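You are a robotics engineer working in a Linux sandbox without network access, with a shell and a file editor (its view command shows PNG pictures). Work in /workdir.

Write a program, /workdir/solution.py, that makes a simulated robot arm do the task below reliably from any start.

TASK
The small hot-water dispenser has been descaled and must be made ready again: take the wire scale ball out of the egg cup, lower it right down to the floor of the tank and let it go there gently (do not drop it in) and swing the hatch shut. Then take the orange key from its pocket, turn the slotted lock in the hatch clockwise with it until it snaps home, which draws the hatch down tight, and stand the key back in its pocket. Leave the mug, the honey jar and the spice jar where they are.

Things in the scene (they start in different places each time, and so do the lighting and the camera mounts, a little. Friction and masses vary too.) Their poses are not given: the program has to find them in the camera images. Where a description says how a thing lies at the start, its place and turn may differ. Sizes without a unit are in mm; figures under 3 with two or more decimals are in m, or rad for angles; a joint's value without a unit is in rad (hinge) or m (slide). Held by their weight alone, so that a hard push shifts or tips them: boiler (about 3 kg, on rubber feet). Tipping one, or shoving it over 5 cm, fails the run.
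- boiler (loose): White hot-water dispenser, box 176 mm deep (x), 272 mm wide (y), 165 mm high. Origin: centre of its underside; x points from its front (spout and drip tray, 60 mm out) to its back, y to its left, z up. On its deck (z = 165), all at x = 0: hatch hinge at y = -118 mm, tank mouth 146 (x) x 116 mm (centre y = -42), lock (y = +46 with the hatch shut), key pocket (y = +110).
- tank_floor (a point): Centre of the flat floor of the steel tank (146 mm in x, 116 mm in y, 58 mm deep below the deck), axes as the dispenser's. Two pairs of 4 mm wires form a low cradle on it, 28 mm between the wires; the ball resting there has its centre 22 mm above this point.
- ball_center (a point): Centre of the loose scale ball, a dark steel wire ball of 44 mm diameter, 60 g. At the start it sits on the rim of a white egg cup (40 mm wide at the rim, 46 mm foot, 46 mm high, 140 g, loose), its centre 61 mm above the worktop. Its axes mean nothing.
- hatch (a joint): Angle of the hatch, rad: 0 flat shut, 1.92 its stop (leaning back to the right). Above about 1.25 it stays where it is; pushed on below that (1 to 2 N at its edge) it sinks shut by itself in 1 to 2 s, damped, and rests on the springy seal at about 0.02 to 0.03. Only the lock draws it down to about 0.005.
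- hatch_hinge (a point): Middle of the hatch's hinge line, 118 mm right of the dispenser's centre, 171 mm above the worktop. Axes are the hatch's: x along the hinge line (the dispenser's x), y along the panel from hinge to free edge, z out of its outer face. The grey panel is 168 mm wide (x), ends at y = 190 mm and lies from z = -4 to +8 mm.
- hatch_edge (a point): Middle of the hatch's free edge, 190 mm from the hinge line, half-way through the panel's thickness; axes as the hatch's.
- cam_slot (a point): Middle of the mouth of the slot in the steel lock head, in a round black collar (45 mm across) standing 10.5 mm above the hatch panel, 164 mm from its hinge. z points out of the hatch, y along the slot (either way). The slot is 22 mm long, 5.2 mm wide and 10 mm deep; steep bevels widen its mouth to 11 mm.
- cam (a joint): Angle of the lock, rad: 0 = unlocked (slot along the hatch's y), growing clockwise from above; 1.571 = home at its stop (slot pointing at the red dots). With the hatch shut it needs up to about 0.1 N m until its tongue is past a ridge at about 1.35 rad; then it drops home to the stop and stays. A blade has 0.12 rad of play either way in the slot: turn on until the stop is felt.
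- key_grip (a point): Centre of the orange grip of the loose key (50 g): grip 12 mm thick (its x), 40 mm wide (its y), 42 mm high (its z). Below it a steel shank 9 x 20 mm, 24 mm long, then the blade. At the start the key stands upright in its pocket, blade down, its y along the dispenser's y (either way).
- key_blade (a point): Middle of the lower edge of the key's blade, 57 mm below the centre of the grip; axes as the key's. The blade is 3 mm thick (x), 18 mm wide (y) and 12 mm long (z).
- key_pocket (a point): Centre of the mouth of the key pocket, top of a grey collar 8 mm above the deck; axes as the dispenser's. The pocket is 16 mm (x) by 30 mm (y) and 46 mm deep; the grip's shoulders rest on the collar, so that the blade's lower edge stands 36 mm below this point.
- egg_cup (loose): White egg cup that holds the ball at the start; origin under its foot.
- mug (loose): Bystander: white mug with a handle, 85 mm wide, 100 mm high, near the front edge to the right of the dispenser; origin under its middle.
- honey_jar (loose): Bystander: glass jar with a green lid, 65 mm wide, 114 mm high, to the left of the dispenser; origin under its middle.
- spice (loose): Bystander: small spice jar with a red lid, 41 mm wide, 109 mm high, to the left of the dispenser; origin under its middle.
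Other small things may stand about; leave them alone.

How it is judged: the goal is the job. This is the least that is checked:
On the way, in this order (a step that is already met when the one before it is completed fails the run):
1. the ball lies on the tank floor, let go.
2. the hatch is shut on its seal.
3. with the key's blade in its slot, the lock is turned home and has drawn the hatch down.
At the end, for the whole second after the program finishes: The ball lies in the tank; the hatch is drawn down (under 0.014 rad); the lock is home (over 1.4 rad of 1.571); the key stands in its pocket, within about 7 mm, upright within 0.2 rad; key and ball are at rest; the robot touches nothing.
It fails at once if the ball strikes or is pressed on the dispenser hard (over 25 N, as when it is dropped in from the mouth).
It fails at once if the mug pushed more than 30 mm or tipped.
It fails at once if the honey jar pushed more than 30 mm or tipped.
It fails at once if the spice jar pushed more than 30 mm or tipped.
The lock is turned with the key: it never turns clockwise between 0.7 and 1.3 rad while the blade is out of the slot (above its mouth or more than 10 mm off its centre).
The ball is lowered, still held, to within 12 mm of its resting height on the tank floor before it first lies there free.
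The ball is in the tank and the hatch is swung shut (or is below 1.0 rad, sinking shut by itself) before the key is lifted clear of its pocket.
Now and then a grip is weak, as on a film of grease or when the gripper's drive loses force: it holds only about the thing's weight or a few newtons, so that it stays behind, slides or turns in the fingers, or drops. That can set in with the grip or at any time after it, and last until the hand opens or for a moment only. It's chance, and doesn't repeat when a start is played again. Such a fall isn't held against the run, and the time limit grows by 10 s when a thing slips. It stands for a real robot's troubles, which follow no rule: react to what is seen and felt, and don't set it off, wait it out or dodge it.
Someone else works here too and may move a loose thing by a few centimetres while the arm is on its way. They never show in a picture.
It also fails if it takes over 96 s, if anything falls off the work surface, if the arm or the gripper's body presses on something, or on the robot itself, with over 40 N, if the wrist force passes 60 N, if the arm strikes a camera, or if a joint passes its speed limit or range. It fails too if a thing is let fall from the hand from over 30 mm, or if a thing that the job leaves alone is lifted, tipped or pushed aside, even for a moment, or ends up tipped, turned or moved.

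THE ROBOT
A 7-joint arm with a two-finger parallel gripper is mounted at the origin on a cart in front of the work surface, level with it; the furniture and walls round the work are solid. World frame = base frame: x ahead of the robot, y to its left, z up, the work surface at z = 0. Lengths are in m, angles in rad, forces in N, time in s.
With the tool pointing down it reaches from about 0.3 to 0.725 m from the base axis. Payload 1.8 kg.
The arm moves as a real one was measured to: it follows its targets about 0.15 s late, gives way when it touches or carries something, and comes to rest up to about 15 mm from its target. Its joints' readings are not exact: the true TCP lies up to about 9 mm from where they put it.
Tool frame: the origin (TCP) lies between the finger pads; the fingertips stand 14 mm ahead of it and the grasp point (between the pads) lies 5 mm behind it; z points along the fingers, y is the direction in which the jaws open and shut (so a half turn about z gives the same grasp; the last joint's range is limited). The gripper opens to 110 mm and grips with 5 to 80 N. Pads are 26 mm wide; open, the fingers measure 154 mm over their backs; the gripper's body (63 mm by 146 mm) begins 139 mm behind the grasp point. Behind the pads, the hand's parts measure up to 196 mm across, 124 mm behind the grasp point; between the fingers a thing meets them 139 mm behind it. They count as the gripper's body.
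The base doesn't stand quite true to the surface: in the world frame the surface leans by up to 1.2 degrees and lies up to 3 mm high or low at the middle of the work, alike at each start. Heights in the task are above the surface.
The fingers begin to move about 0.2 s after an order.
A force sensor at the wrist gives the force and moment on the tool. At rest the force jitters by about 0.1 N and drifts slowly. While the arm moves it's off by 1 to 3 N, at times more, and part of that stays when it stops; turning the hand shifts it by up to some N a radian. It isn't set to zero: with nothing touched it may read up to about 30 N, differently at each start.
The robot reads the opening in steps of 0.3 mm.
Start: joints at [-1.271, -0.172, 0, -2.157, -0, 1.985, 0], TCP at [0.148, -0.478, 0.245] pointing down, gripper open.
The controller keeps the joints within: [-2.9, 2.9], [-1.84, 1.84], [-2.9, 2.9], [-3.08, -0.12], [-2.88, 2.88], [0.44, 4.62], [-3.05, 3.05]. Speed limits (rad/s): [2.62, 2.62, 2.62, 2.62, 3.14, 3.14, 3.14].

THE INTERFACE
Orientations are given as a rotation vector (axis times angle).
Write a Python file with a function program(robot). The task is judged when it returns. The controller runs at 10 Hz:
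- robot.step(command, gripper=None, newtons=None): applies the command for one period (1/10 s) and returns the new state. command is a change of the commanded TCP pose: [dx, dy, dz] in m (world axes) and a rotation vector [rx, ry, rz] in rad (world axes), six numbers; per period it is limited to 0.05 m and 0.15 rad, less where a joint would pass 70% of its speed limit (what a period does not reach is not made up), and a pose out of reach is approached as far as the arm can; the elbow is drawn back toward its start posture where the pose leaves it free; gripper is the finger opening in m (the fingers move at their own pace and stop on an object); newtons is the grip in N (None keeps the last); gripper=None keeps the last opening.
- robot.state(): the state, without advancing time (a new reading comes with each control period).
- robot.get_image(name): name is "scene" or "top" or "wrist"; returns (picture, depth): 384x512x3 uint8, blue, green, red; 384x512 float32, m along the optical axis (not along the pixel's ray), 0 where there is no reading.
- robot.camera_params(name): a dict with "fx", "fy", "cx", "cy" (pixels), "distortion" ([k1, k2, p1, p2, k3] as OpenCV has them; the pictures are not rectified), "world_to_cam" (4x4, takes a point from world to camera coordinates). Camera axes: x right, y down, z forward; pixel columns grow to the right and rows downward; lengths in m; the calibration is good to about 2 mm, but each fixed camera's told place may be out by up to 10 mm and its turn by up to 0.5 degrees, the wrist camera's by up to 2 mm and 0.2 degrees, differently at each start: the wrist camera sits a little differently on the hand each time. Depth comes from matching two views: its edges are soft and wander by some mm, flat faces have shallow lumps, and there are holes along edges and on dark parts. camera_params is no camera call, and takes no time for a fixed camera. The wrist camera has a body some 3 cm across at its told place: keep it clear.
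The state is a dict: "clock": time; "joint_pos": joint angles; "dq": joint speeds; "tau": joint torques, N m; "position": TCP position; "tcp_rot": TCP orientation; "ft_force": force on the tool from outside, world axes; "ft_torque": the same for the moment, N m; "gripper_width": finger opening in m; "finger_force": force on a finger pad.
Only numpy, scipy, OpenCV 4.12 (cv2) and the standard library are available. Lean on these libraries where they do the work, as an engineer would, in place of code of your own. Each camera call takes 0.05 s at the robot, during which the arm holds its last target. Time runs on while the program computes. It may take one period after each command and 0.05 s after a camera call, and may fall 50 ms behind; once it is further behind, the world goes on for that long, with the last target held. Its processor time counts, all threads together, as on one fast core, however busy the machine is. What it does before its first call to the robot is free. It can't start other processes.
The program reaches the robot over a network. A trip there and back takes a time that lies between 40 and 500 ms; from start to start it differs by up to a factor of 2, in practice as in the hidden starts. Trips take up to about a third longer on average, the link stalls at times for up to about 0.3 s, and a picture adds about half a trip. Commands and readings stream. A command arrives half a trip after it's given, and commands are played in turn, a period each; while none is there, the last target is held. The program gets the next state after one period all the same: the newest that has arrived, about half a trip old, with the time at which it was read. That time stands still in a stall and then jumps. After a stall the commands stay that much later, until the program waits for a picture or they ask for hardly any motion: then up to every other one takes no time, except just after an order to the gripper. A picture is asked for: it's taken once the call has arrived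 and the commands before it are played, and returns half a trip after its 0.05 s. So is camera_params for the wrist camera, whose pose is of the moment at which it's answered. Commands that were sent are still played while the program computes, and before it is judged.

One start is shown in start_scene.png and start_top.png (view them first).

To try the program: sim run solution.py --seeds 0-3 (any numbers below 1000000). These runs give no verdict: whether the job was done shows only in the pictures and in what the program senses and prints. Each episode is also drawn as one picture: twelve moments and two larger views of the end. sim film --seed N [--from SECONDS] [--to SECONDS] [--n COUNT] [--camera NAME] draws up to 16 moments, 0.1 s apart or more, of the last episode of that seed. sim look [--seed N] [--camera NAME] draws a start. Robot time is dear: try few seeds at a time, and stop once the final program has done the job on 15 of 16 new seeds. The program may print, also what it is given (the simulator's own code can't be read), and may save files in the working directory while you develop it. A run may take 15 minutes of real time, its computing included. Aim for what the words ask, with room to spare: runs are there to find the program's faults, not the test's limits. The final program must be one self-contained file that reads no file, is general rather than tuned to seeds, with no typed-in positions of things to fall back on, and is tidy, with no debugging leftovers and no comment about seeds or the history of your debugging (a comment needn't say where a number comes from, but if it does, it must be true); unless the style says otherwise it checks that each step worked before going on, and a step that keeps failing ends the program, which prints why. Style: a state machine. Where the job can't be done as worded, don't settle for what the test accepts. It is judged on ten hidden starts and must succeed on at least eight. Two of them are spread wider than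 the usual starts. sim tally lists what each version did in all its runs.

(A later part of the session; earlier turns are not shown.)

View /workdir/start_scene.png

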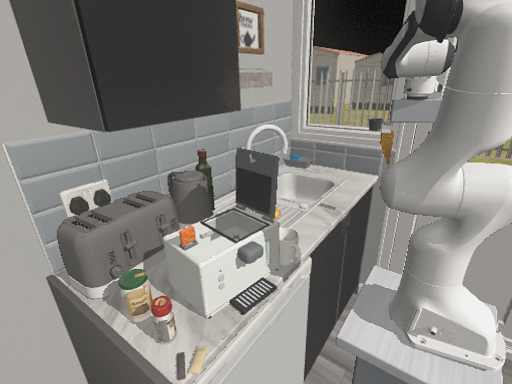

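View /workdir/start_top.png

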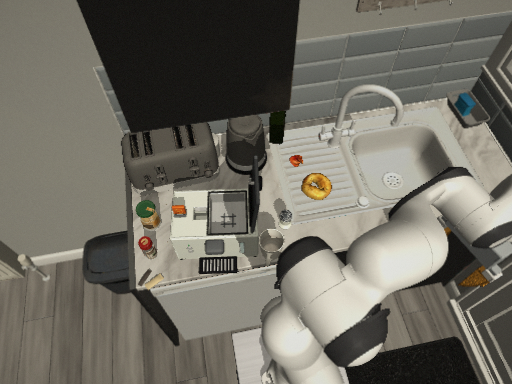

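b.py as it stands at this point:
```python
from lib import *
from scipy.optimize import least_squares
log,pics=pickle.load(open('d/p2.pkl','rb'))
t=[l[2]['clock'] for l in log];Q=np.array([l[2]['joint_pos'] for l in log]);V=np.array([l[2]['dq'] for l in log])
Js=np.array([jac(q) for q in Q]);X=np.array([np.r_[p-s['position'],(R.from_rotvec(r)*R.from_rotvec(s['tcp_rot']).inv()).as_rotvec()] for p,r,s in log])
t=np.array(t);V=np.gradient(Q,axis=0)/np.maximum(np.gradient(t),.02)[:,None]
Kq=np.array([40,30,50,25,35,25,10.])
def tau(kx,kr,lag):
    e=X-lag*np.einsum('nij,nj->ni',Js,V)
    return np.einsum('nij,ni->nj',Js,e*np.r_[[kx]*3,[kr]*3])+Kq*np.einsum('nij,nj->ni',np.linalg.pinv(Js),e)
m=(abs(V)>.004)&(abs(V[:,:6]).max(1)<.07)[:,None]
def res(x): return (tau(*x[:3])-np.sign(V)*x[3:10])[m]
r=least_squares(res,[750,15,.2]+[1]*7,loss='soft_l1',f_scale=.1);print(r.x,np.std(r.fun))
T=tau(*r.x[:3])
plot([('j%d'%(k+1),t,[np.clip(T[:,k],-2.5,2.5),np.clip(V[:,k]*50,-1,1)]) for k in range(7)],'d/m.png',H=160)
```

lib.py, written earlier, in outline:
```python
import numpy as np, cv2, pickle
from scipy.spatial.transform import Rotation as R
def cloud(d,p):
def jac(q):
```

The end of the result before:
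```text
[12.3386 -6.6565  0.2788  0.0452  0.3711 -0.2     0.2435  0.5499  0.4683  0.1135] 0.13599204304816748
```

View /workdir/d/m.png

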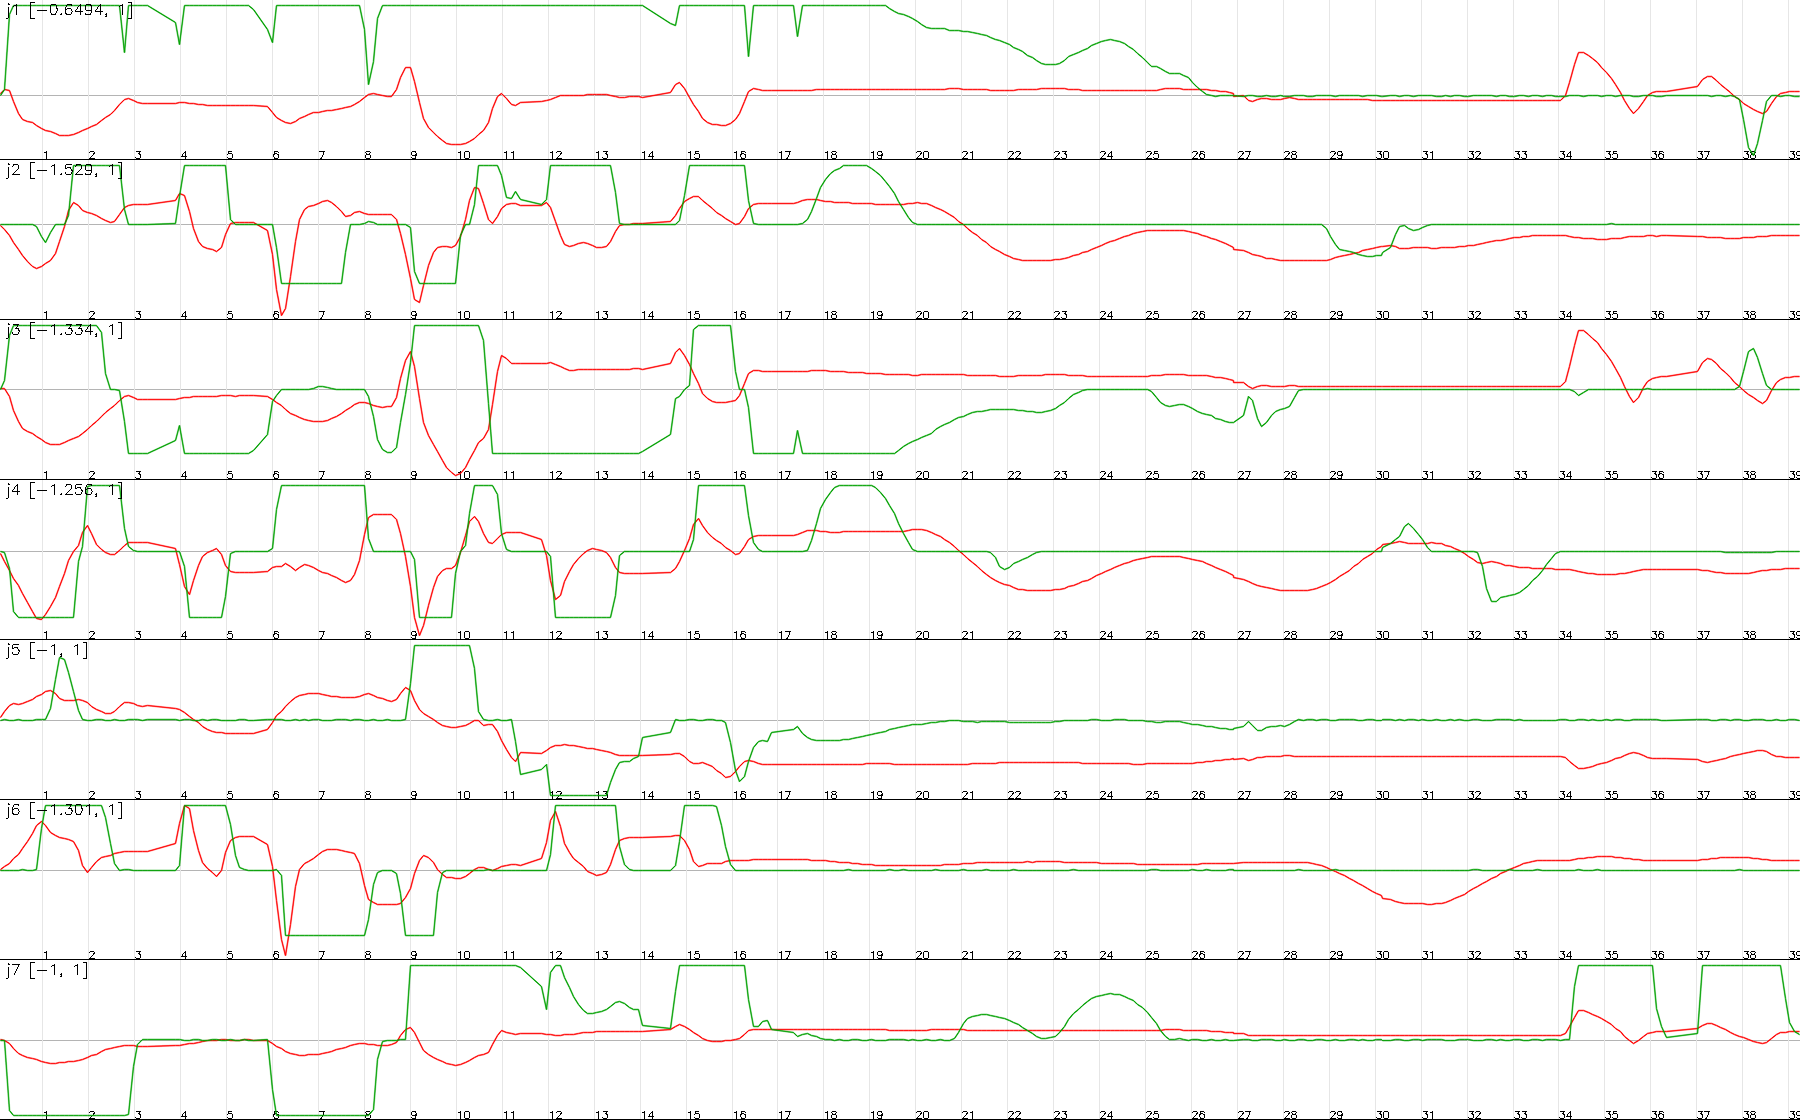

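```bash
cd /workdir; sed -i '/^def res/,$d' b.py; cat >> b.py <<'E'
for kx in (200,400,750,1500,3000):
  for kr in (5,15,40):
    T=tau(kx,kr,.17);a=[(T[m[:,k],k]*np.sign(V[m[:,k],k])) for k in (1,3,4,6)]
    print(kx,kr,[(round(np.median(x),2),round(float(np.mean(abs(x-np.median(x)))/np.median(x)),2)) for x in a])
T=tau(750,15,.17)
plot([('j%d'%(k+1),t,[np.clip(T[:,k],-2.5,2.5),np.clip(V[:,k]*50,-1,1)]) for k in range(7)],'d/m.png',H=160)
E
python3 b.py | sed 's/np.float64//g'
```

View /workdir/d/m.png

```text
200 5 [((0.18), 2.44), ((0.73), 0.4), ((0.92), 0.06), ((0.24), 1.37)]
200 15 [((0.09), 5.09), ((0.77), 0.47), ((1.07), 0.06), ((0.33), 1.68)]
200 40 [((-0.1), -5.73), ((0.97), 0.55), ((1.44), 0.05), ((0.56), 2.02)]
400 5 [((0.03), 21.96), ((1.21), 0.43), ((1.08), 0.06), ((0.24), 1.37)]
400 15 [((-0.06), -14.26), ((1.3), 0.45), ((1.23), 0.06), ((0.33), 1.68)]
400 40 [((-0.25), -3.57), ((1.51), 0.5), ((1.6), 0.05), ((0.56), 2.02)]
750 5 [((-0.22), -5.81), ((2.05), 0.46), ((1.36), 0.06), ((0.24), 1.37)]
750 15 [((-0.32), -4.23), ((2.14), 0.47), ((1.51), 0.06), ((0.33), 1.68)]
750 40 [((-0.51), -2.82), ((2.34), 0.5), ((1.88), 0.05), ((0.56), 2.02)]
1500 5 [((-0.78), -3.17), ((3.85), 0.47), ((1.98), 0.06), ((0.24), 1.37)]
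1500 15 [((-0.87), -2.88), ((3.92), 0.48), ((2.13), 0.05), ((0.33), 1.68)]
1500 40 [((-1.07), -2.44), ((4.11), 0.5), ((2.51), 0.05), ((0.56), 2.02)]
3000 5 [((-1.88), -2.55), ((7.38), 0.49), ((3.25), 0.07), ((0.24), 1.37)]
3000 15 [((-1.97), -2.45), ((7.46), 0.49), ((3.4), 0.06), ((0.33), 1.68)]
3000 40 [((-2.17), -2.27), ((7.64), 0.5), ((3.78), 0.06), ((0.56), 2.02)]
```

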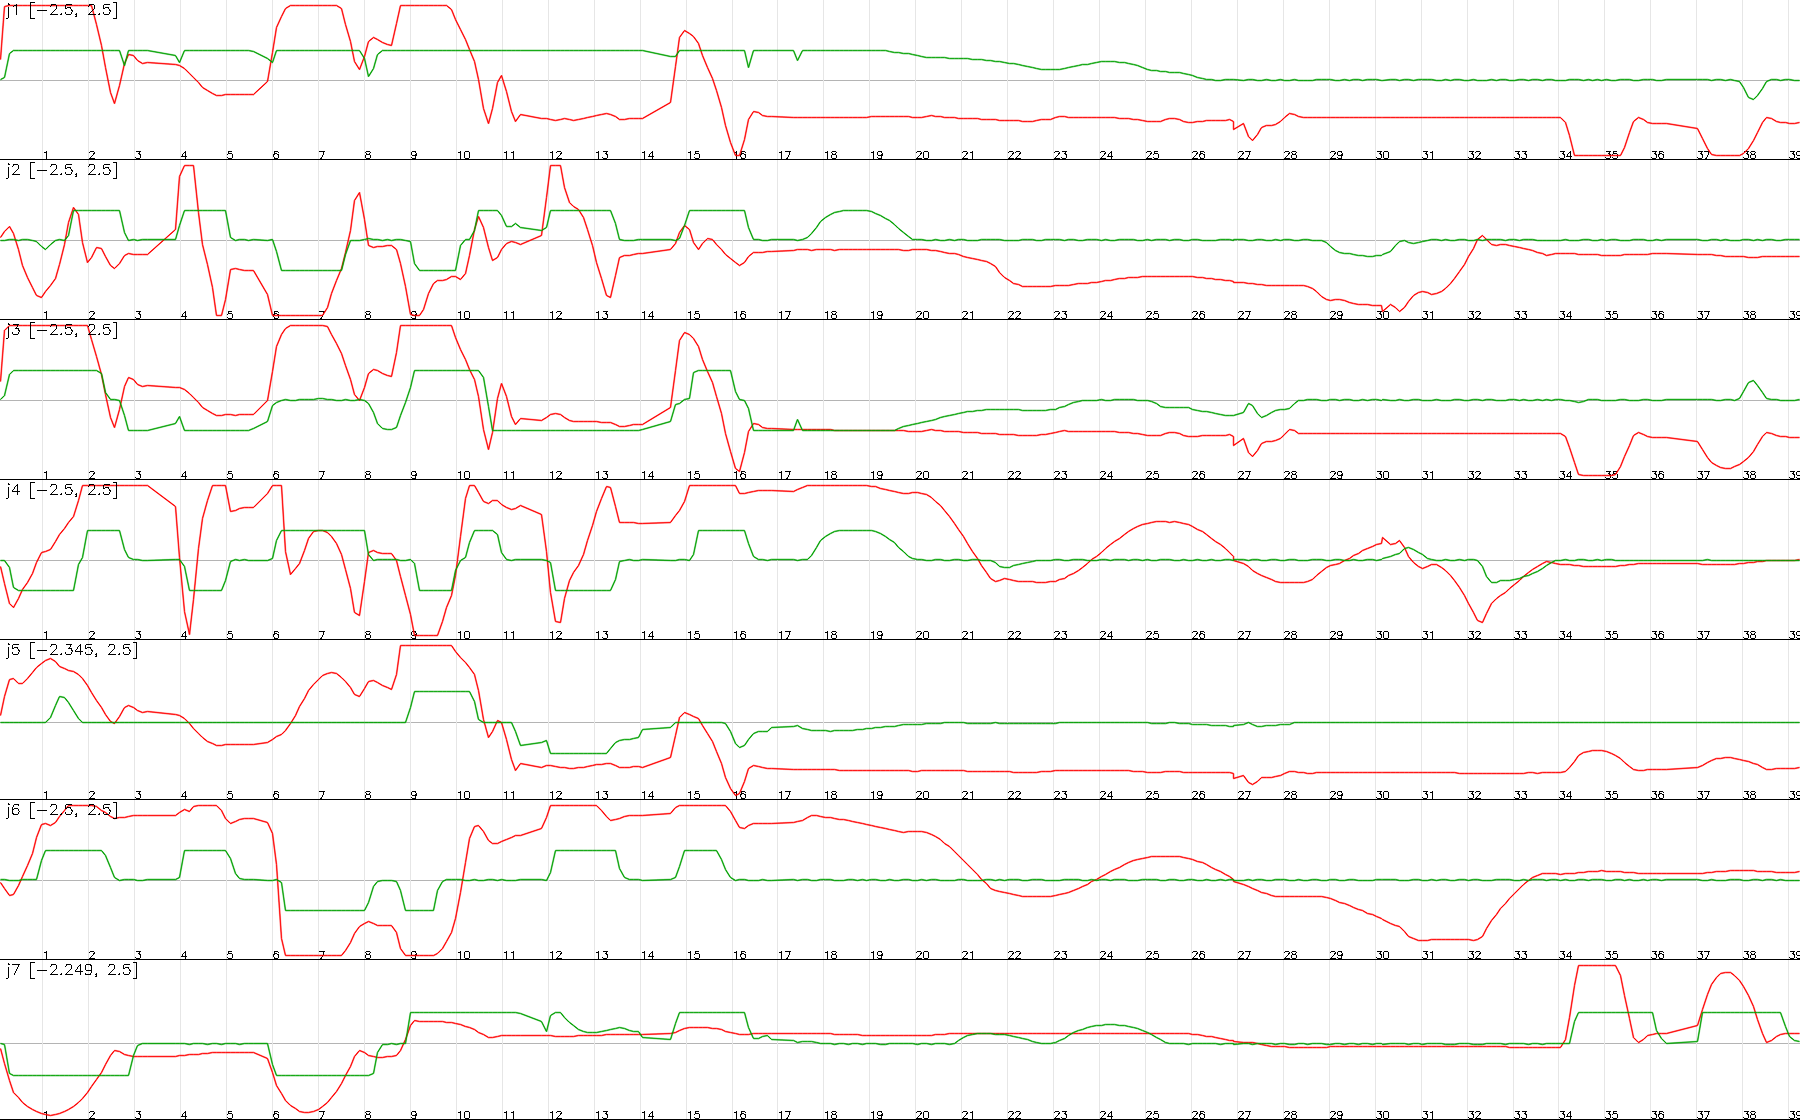

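```bash
cd /workdir; cat > b.py <<'E'
from lib import *
log,pics=pickle.load(open('d/p2.pkl','rb'))
for p,r,s in log[262:306:4]: print(np.round((s['position']-p)*1000,1),s['tau'])
# ortho view of the deck
(im,d),p=[w for w in pics if w[0]=='wrist'][6][1:3]
K=np.array([[p['fx'],0,p['cx']],[0,p['fy'],p['cy']],[0,0,1]])
def ortho(im,p,c,yaw,z):
    g=(np.arange(900)-450)/3000;X,Y=np.meshgrid(-g,-g,indexing='ij');Q=np.dstack([X,Y,0*X]).reshape(-1,3)@R.from_euler('z',yaw).as_matrix().T+[*c,0]
    Q[:,2]=z+.024*(Q[:,0]-.5)+.008*(Q[:,1]-.15);T=p['world_to_cam']
    uv=cv2.projectPoints(Q,cv2.Rodrigues(T[:3,:3])[0],T[:3,3],K,p['distortion'])[0].reshape(900,900,2).astype(np.float32)
    o=cv2.remap(im,uv,None,cv2.INTER_CUBIC)
    for x0,x1,y0,y1 in((-88,88,-136,136),(-73,73,-100,16),(-8,8,95,125)): cv2.rectangle(o,(450-y0*3,450-x0*3),(450-y1*3,450-x1*3),(0,0,255))
    return o
(im2,d),p2=[w for w in pics if w[0]=='wrist'][3][1:3]
cv2.imwrite('d/m.png',np.hstack([ortho(im,p,(.497,.158),-.19,.171),ortho(im2,p2,(.497,.158),-.19,.171)]))
E
python3 b.py
```

View /workdir/d/m.png

```text
[ 2.1  5.  -2.2] [  0.5389 -33.2426  -0.779   25.1602  -0.0702   2.5641  -0.0587]
[ 2.1  5.  -2.4] [  0.5144 -33.2458  -0.796   25.1541  -0.0661   2.5695  -0.0554]
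[ 2.1  5.  -3.9] [  0.509  -33.4255  -0.7888  25.4299  -0.0607   2.5445  -0.0559]
[ 2.2  5.  -4.9] [  0.5021 -33.2568  -0.7754  25.7395  -0.0613   2.438   -0.0591]
[ 2.4  5.1 -5.7] [  0.5002 -33.1253  -0.7696  26.1956  -0.052    2.3207  -0.057 ]
[ 2.5  5.2 -6.5] [  0.4965 -33.0009  -0.7648  26.5463  -0.0507   2.2106  -0.0616]
[ 3.1  5.5 -6.2] [  0.5022 -33.0151  -0.7499  26.6906  -0.0483   2.0571  -0.0546]
[ 4.   5.9 -4.7] [  0.4963 -32.8804  -0.751   26.601   -0.047    1.9087  -0.0601]
[ 4.1  6.  -4.3] [  0.4867 -32.8693  -0.7424  26.6176  -0.0543   1.9104  -0.0642]
[ 4.1  6.  -2.7] [  0.4844 -32.5264  -0.7471  26.2528  -0.0491   1.9083  -0.0636]
[ 4.1  6.  -0. ] [  0.4706 -31.6387  -0.7407  25.3254  -0.0622   1.9036  -0.0546]
```

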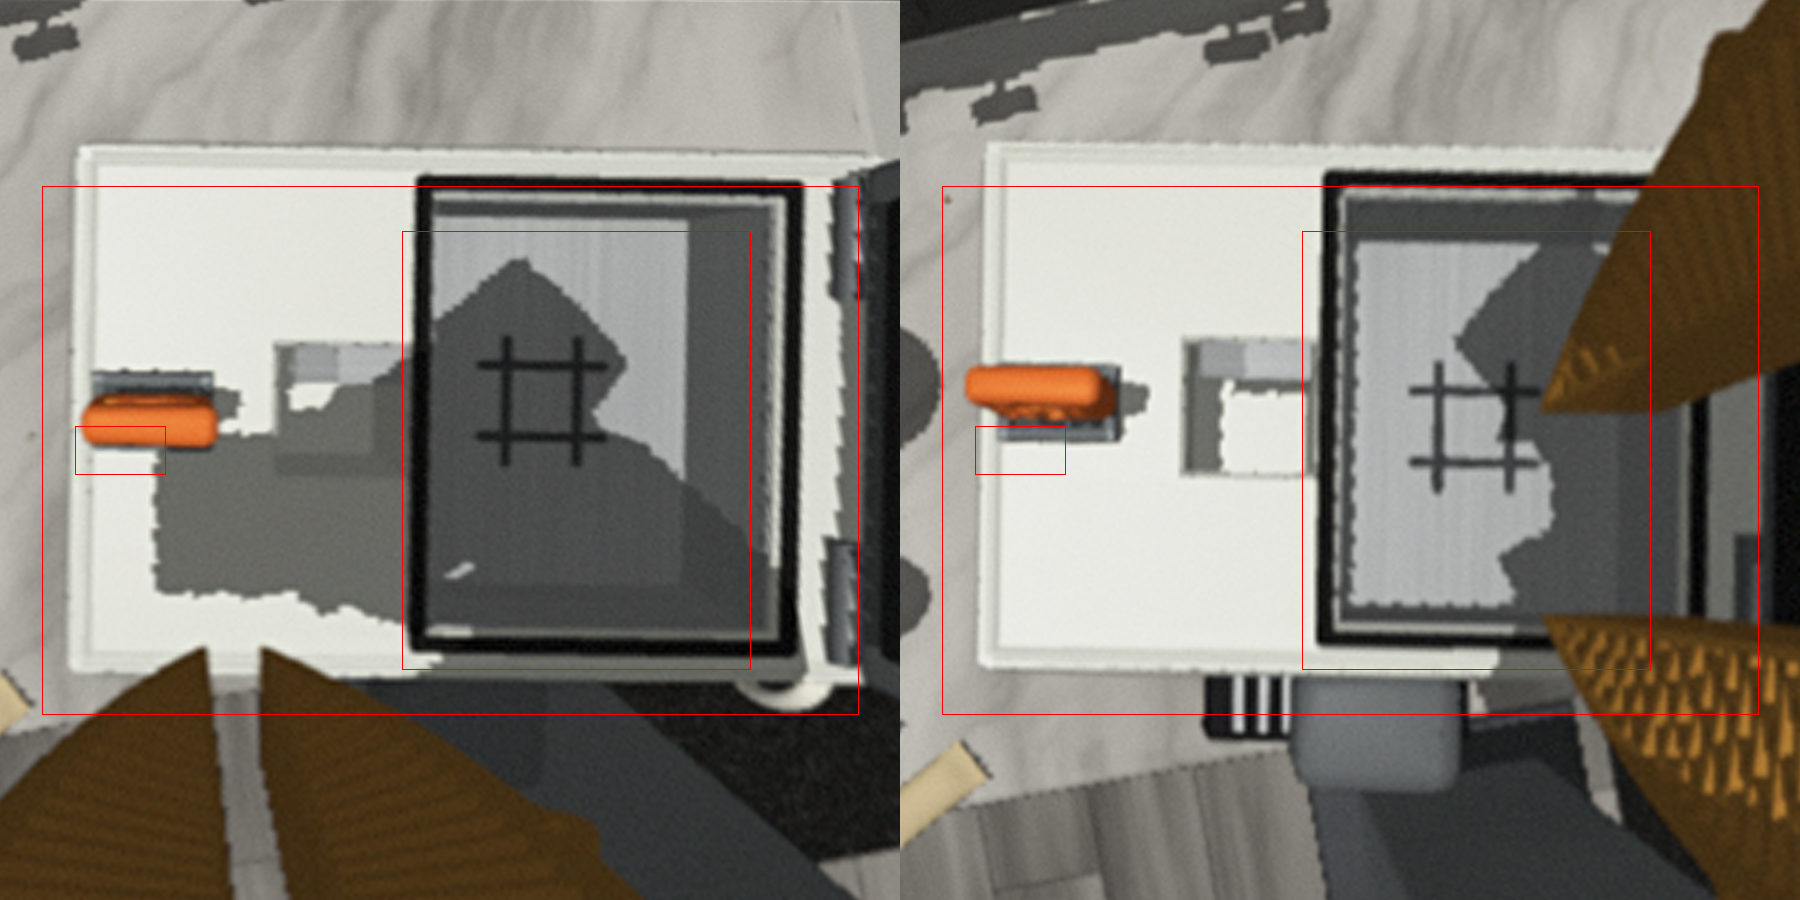

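```bash
cd /workdir; { sed -n '/^def jac/,/^    return/p' lib.py; cat <<'E'
import numpy as np, pickle
from scipy.spatial.transform import Rotation as R
def down(psi): return R.from_euler('z',psi)*R.from_euler('x',np.pi)
def program(robot):
    S=[robot.state()]; s=S[0]; log=[]; pics=[]
    c=[s['position'].copy(),R.from_rotvec(s['tcp_rot'])]; ref=[tuple(c)]*3; trim=np.zeros(6); cfg=dict(g=0,d=0)
    def step(p,r,g=None,n=None):
        s=S[0];pd,rd=ref[-3];ref.append((p.copy(),r))
        e=np.r_[pd-s['position'],(rd*R.from_rotvec(s['tcp_rot']).inv()).as_rotvec()]
        trim[:]+=cfg['g']*e
        J=jac(s['joint_pos']);K=J.T@np.diag([400]*3+[15]*3)@J+np.diag([40,30,50,25,35,25,10.])
        u=trim+cfg['d']*(-1)**len(ref)*J@np.linalg.solve(K,[.7,-.8,.7,.9,.9,1.2,.25])
        P=p+u[:3];Rr=R.from_rotvec(u[3:])*r
        s=robot.step(np.r_[P-c[0],(Rr*c[1].inv()).as_rotvec()],g,n); c[0]=P;c[1]=Rr; log.append((p.copy(),r.as_rotvec(),s,trim.copy())); S[0]=s;return s
    def move(p,r,T,hold=8,g=None,n=None,slow=False):
        p=np.array(p);p0,r0=ref[-1];dr=(r*r0.inv()).as_rotvec();N=int(T*10)
        cfg['g']=.25*slow
        for i in range(1,N+1):
            u=i/N;u=u*u*(3-2*u);step(p0+(p-p0)*u,R.from_rotvec(dr*u)*r0,g,n)
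        for i in range(hold): cfg['g']=.25*(slow or i>2);step(p,r)
    def pic(*ns):
        for n in ns: pics.append((n,robot.get_image(n),robot.camera_params(n),robot.state()))
    B=R.from_euler('z',-.208);L=lambda x,y,z:B.apply([x,y,z])+[.5075,.1463,.006];r=down(1.571-.208)
    move([.42,-.2,.41],r,3,0,g=0)
    move(L(-.05,-.225,.40),r,1,0);move(L(-.05,-.225,.335),r,1,3);pic('wrist')
    move(L(-.05,-.025,.325),r,2.5,0);pic('wrist')
    move(L(-.03,.04,.30),r,1.5,10,g=.05);pic('wrist','scene')
    p=L(-.03,.04,.30)
    for d in (0,.6,1.):
        cfg['d']=d
        for v in ([.01,0,0],[-.01,.005,0],[0,-.005,-.03],[0,0,.03]):
            p=p+v;move(p,r,1.5 if v[2] else .5,20,slow=True)
    cfg['d']=.6
    move(L(-.0,.02,.24),r,1.5,12);pic('wrist')
    move(L(-.0,.046,.225),r,1,12);pic('wrist')
    move(L(-.0,.046,.26),r,1,0)
    rt=R.from_euler('y',-.05)*r
    move(L(0,.11,.25),rt,1.5,12);pic('wrist','scene')
    move(L(0,.11,.196),rt,1.5,12,slow=True);pic('wrist')
    cfg['d']=0
    move(L(0,.11,.196),rt,1.2,0,g=0,n=40);pic('wrist');cfg['d']=.6
    move(L(0,.11,.27),rt,1.5,5,slow=True);pic('wrist','scene')
    move(L(0,.046,.27),r,1.5,12);pic('wrist','scene')
    move(L(0,.046,.237),r,3,3,slow=True);pic('wrist','scene')
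    cfg['d']=0
    move(L(0,.046,.237),R.from_euler('z',-.5)*r,1.5,3);pic('wrist','scene')
    move(L(0,.046,.28),r,1.5,3)
    move(L(-.04,.046,.28),r,1,3);pic('wrist','scene')
    pickle.dump((log,pics),open('d/p3.pkl','wb'))
E
} > probe.py; sim run probe.py --seeds 0; cat > b.py <<'E'
from lib import *
log,pics=pickle.load(open('d/p3.pkl','rb'))
t=[l[2]['clock'] for l in log];P=np.array([l[0] for l in log]);M=np.array([l[2]['position'] for l in log])
E=np.clip((M-np.roll(P,2,0))*1000,-5,5);A=np.array([(R.from_rotvec(l[2]['tcp_rot'])*R.from_rotvec(l[1]).inv()).as_rotvec() for l in log]).clip(-.03,.03)
F=np.array([l[2]['ft_force'] for l in log]);T=np.array([l[2]['ft_torque'] for l in log])
plot([('e',t,E.T),('a',t,A.T),('F',t,(F-F[100]).T),('T',t,(T-T[100]).T),('g',t,[[l[2]['gripper_width']*1000 for l in log],[l[2]['finger_force'] for l in log]])],'d/m.png',H=230)
W=[p[1][0] for p in pics if p[0]=='wrist'];print(len(W))
ims=W[:3]+[cv2.resize(w[140:284,176:368],(512,384),interpolation=cv2.INTER_CUBIC) for w in W[3:]]+[cv2.resize(p[1][0][150:294,100:292],(512,384),interpolation=cv2.INTER_CUBIC) for p in pics if p[0]=='scene'][2:5]
cv2.imwrite('d/m2.png',np.vstack([np.hstack(ims[i*4:i*4+4]) for i in range(4)]))
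E
python3 b.py
```

View /workdir/d/m.png

View /workdir/d/m2.png

```text
seed 0: ran (77.1 s)
  peaks (forces smoothed over 0.04 s; joint_speed as a share of its limit): {'wrist_N': 6.66, 'joint_speed': 0.29}
seed 0 drawn, picture: /workdir/pics/film_3_0.png
1 run
13
```

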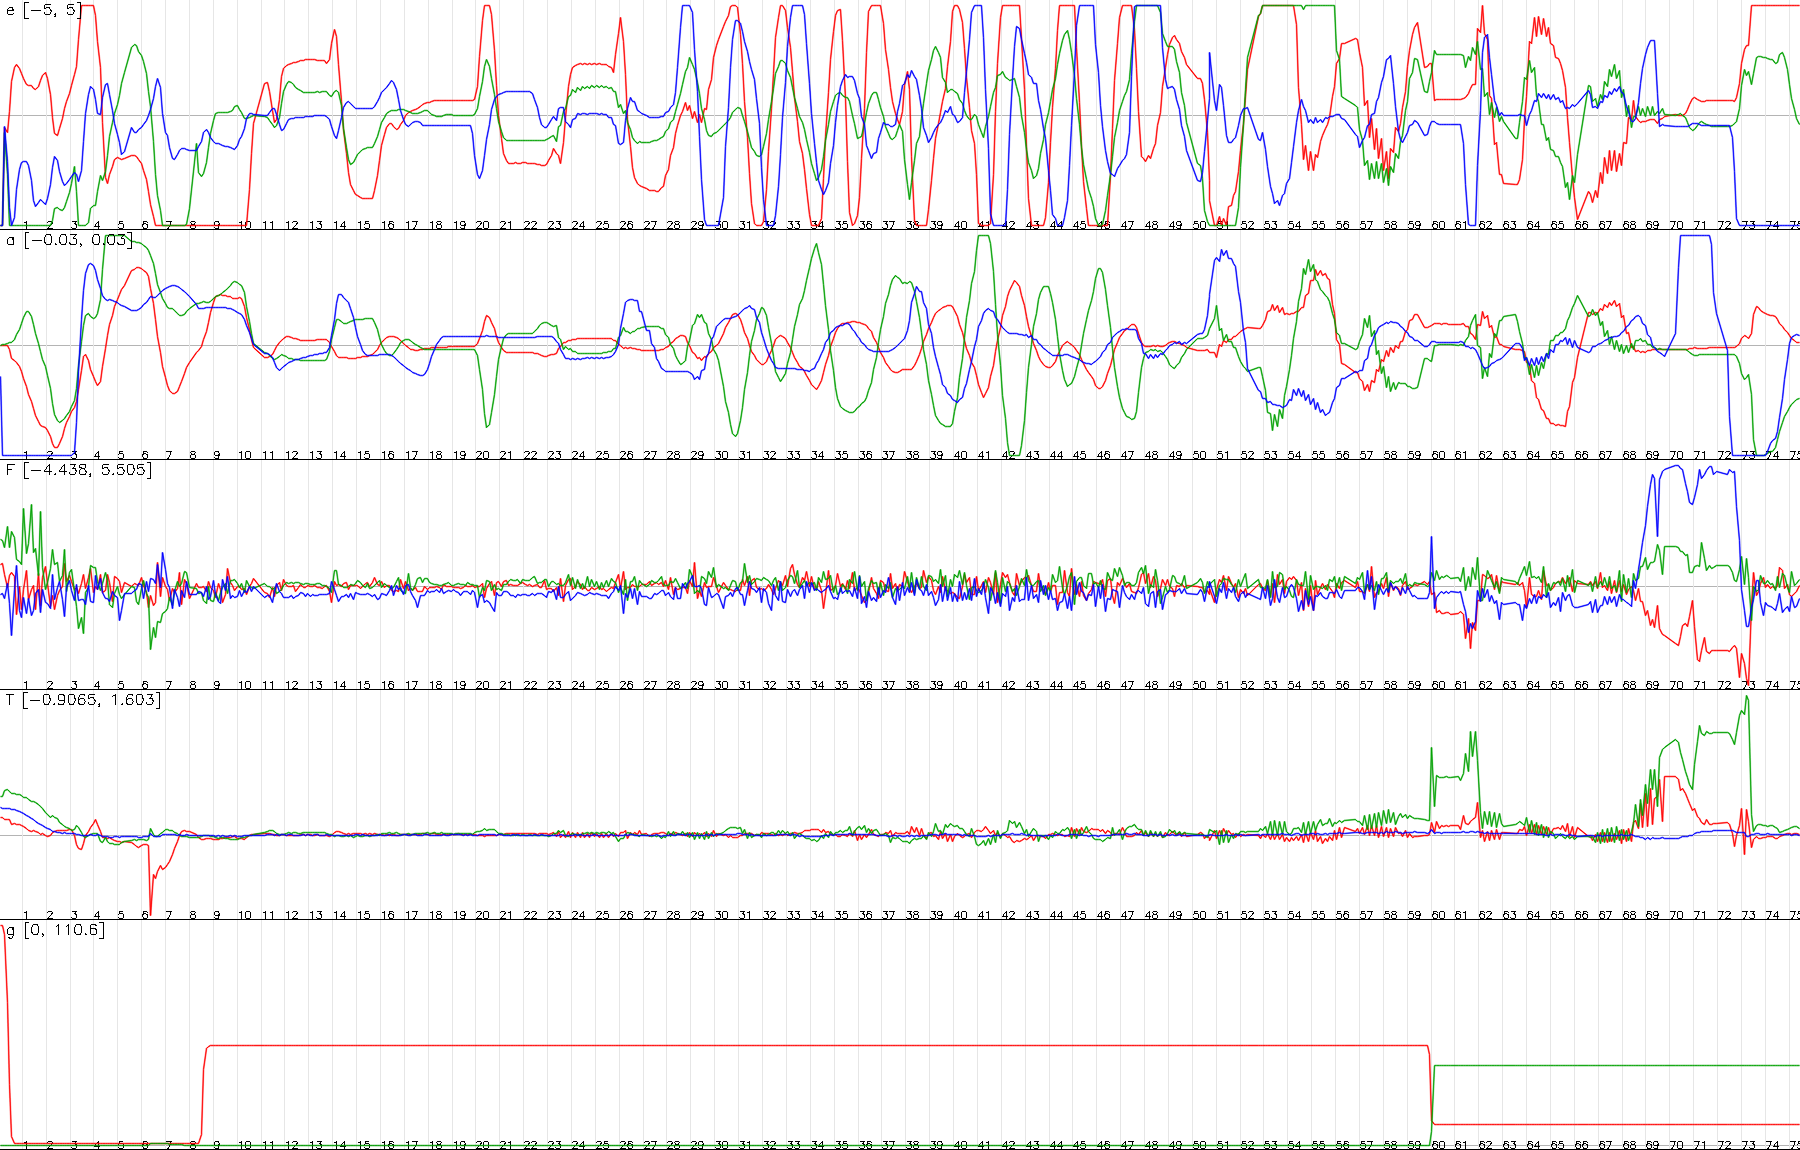

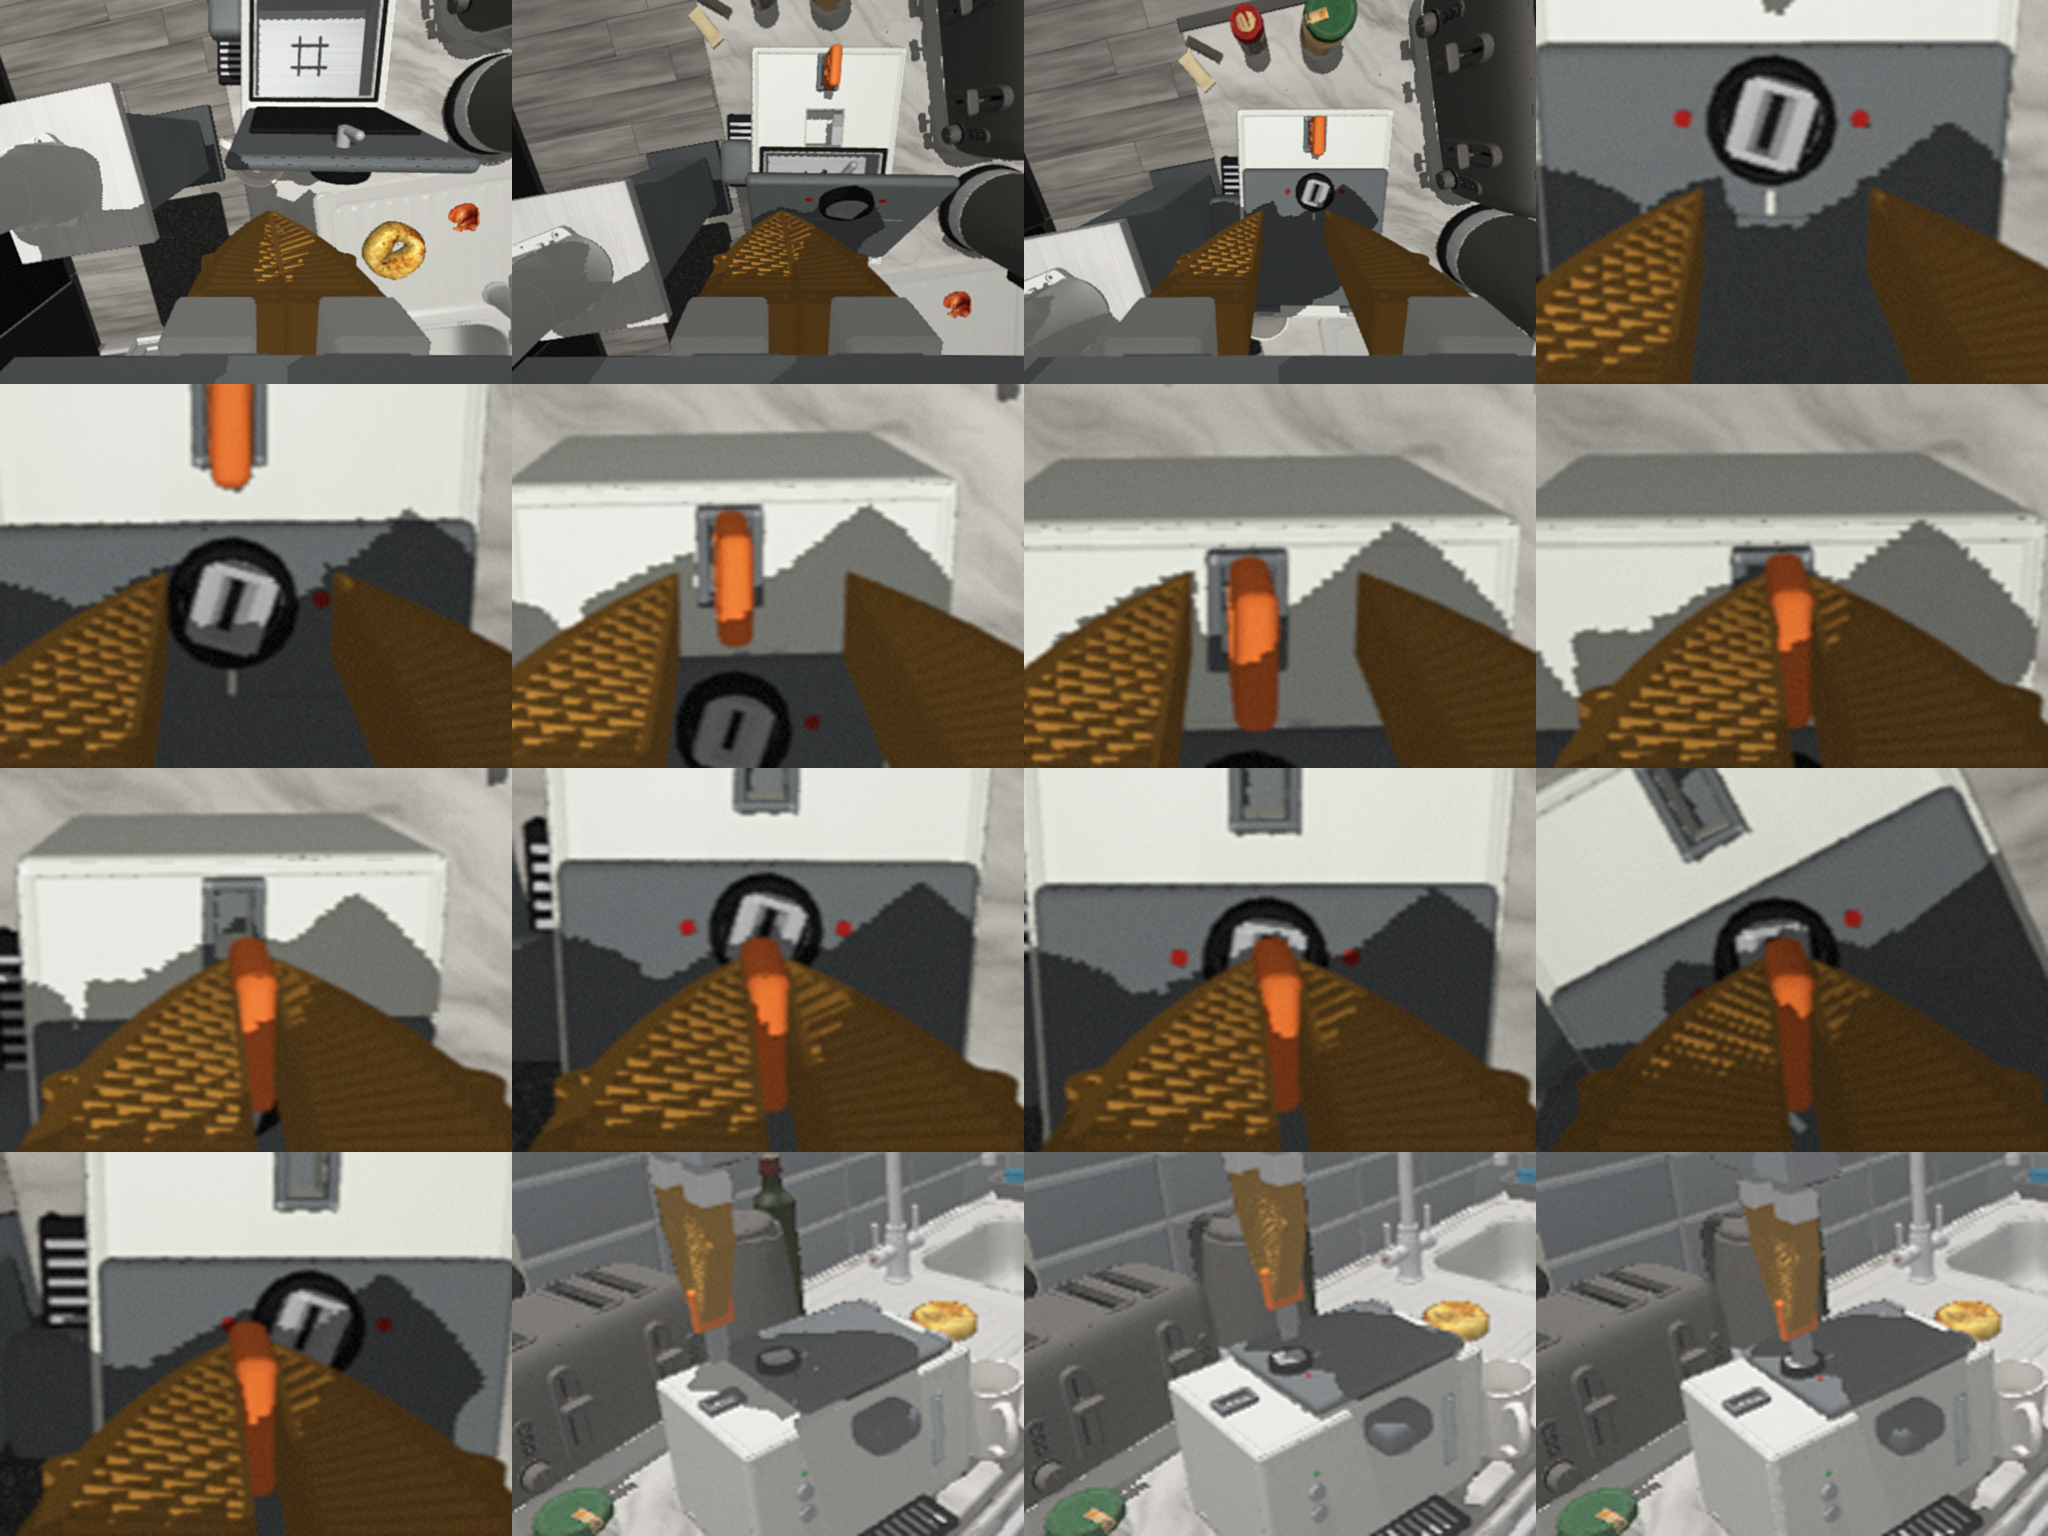

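```bash
cd /workdir; cat > ident.py <<'E'
from lib import *
def frames(q):
    a=[0,0,0,.0825,-.0825,0,.088];d=[.333,0,.316,0,.384,0,.3343];al=np.array([0,-1,1,1,-1,1,1])*np.pi/2;T=np.eye(4);F=[]
    for i in range(7):
        ca,sa,c,s=np.cos(al[i]),np.sin(al[i]),np.cos(q[i]),np.sin(q[i])
        T=T@np.array([[c,-s,0,a[i]],[s*ca,c*ca,-sa,-sa*d[i]],[s*sa,c*sa,ca,ca*d[i]],[0,0,0,1]]);F.append(T)
    return np.array(F)
def Y(q): return np.array([((frames(q+1e-5*e)-frames(q-1e-5*e))[:,2,:]).ravel()/2e-5 for e in np.eye(7)])
l2=pickle.load(open('d/p2.pkl','rb'))[0];l3=[l for l in pickle.load(open('d/p3.pkl','rb'))[0] if l[2]['clock']<59 and not 6<l[2]['clock']<8]
log=l2+l3;n2=len(l2)
Q=np.array([l[2]['joint_pos'] for l in log]);V=np.array([l[2]['dq'] for l in log]);T=np.array([l[2]['tau'] for l in log]);t=np.arange(len(log))/10
Ys=np.array([Y(q) for q in Q]);Ac=np.gradient(V,axis=0)*10;I=np.eye(7)
m=(abs(V)>.012);m[n2+200:]=False
A=np.concatenate([Ys,np.sign(V)[:,:,None]*I,V[:,:,None]*I,Ac[:,:,None]*I,0*V[:,:,None]+I],2)
c=np.linalg.lstsq(A[m],T[m],rcond=1e-3)[0];print(c[28:].reshape(4,7),np.std((A@c-T)[m]))
N=T-Ys@c[:28]-c[-7:]
plot([('j%d'%(k+1),t[:n2+200],[np.clip(N[:n2+200,k],-2.5,2.5),np.clip(V[:n2+200,k]*20,-1,1)]) for k in range(7)],'d/m.png',H=160)
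# stiffness
rows=[];rhs=[]
for i,l in enumerate(log[:n2+200]):
    if abs(V[i]).max()<.012:
        s=l[2];J=jac(Q[i]);tr=log[i-1][3] if i>n2 else np.zeros(6);p,r=log[i-1][:2]
        e=np.r_[p-s['position'],(R.from_rotvec(r)*R.from_rotvec(s['tcp_rot']).inv()).as_rotvec()]+tr;dq=np.linalg.pinv(J)@e
        a=np.c_[J[:3].T@e[:3],J[3:].T@e[3:],np.diag(dq),I];k=[1,3,4,5,6];rows.append(a[k]);rhs.append(N[i,k])
a=np.vstack(rows);b=np.hstack(rhs);c=np.linalg.lstsq(a,b,rcond=None)[0];print(c,np.std(a@c-b),len(b))
E
python3 ident.py
```

View /workdir/d/m.png

```text
[[ 0.9196  1.5419  0.6859  0.7146  0.9015  0.8387  0.3745]
 [-0.3795  0.3271  1.4154  0.1259 -1.9697 -0.2506  0.0601]
 [ 1.4908  2.0731  2.0256  0.718   0.3463 -0.0252  0.0431]
 [-0.1545  2.8891 -0.1798  0.6136  0.3644  1.7207 -0.0085]] 0.2199682091512401
[ 7.6654  0.386  -0.     -0.6509  0.     -0.8612  5.0124 11.0885 -0.4761 -0.     -0.5366  0.     -0.1604 -0.5923 -0.0506  0.0883] 0.5484494652543197 820
```

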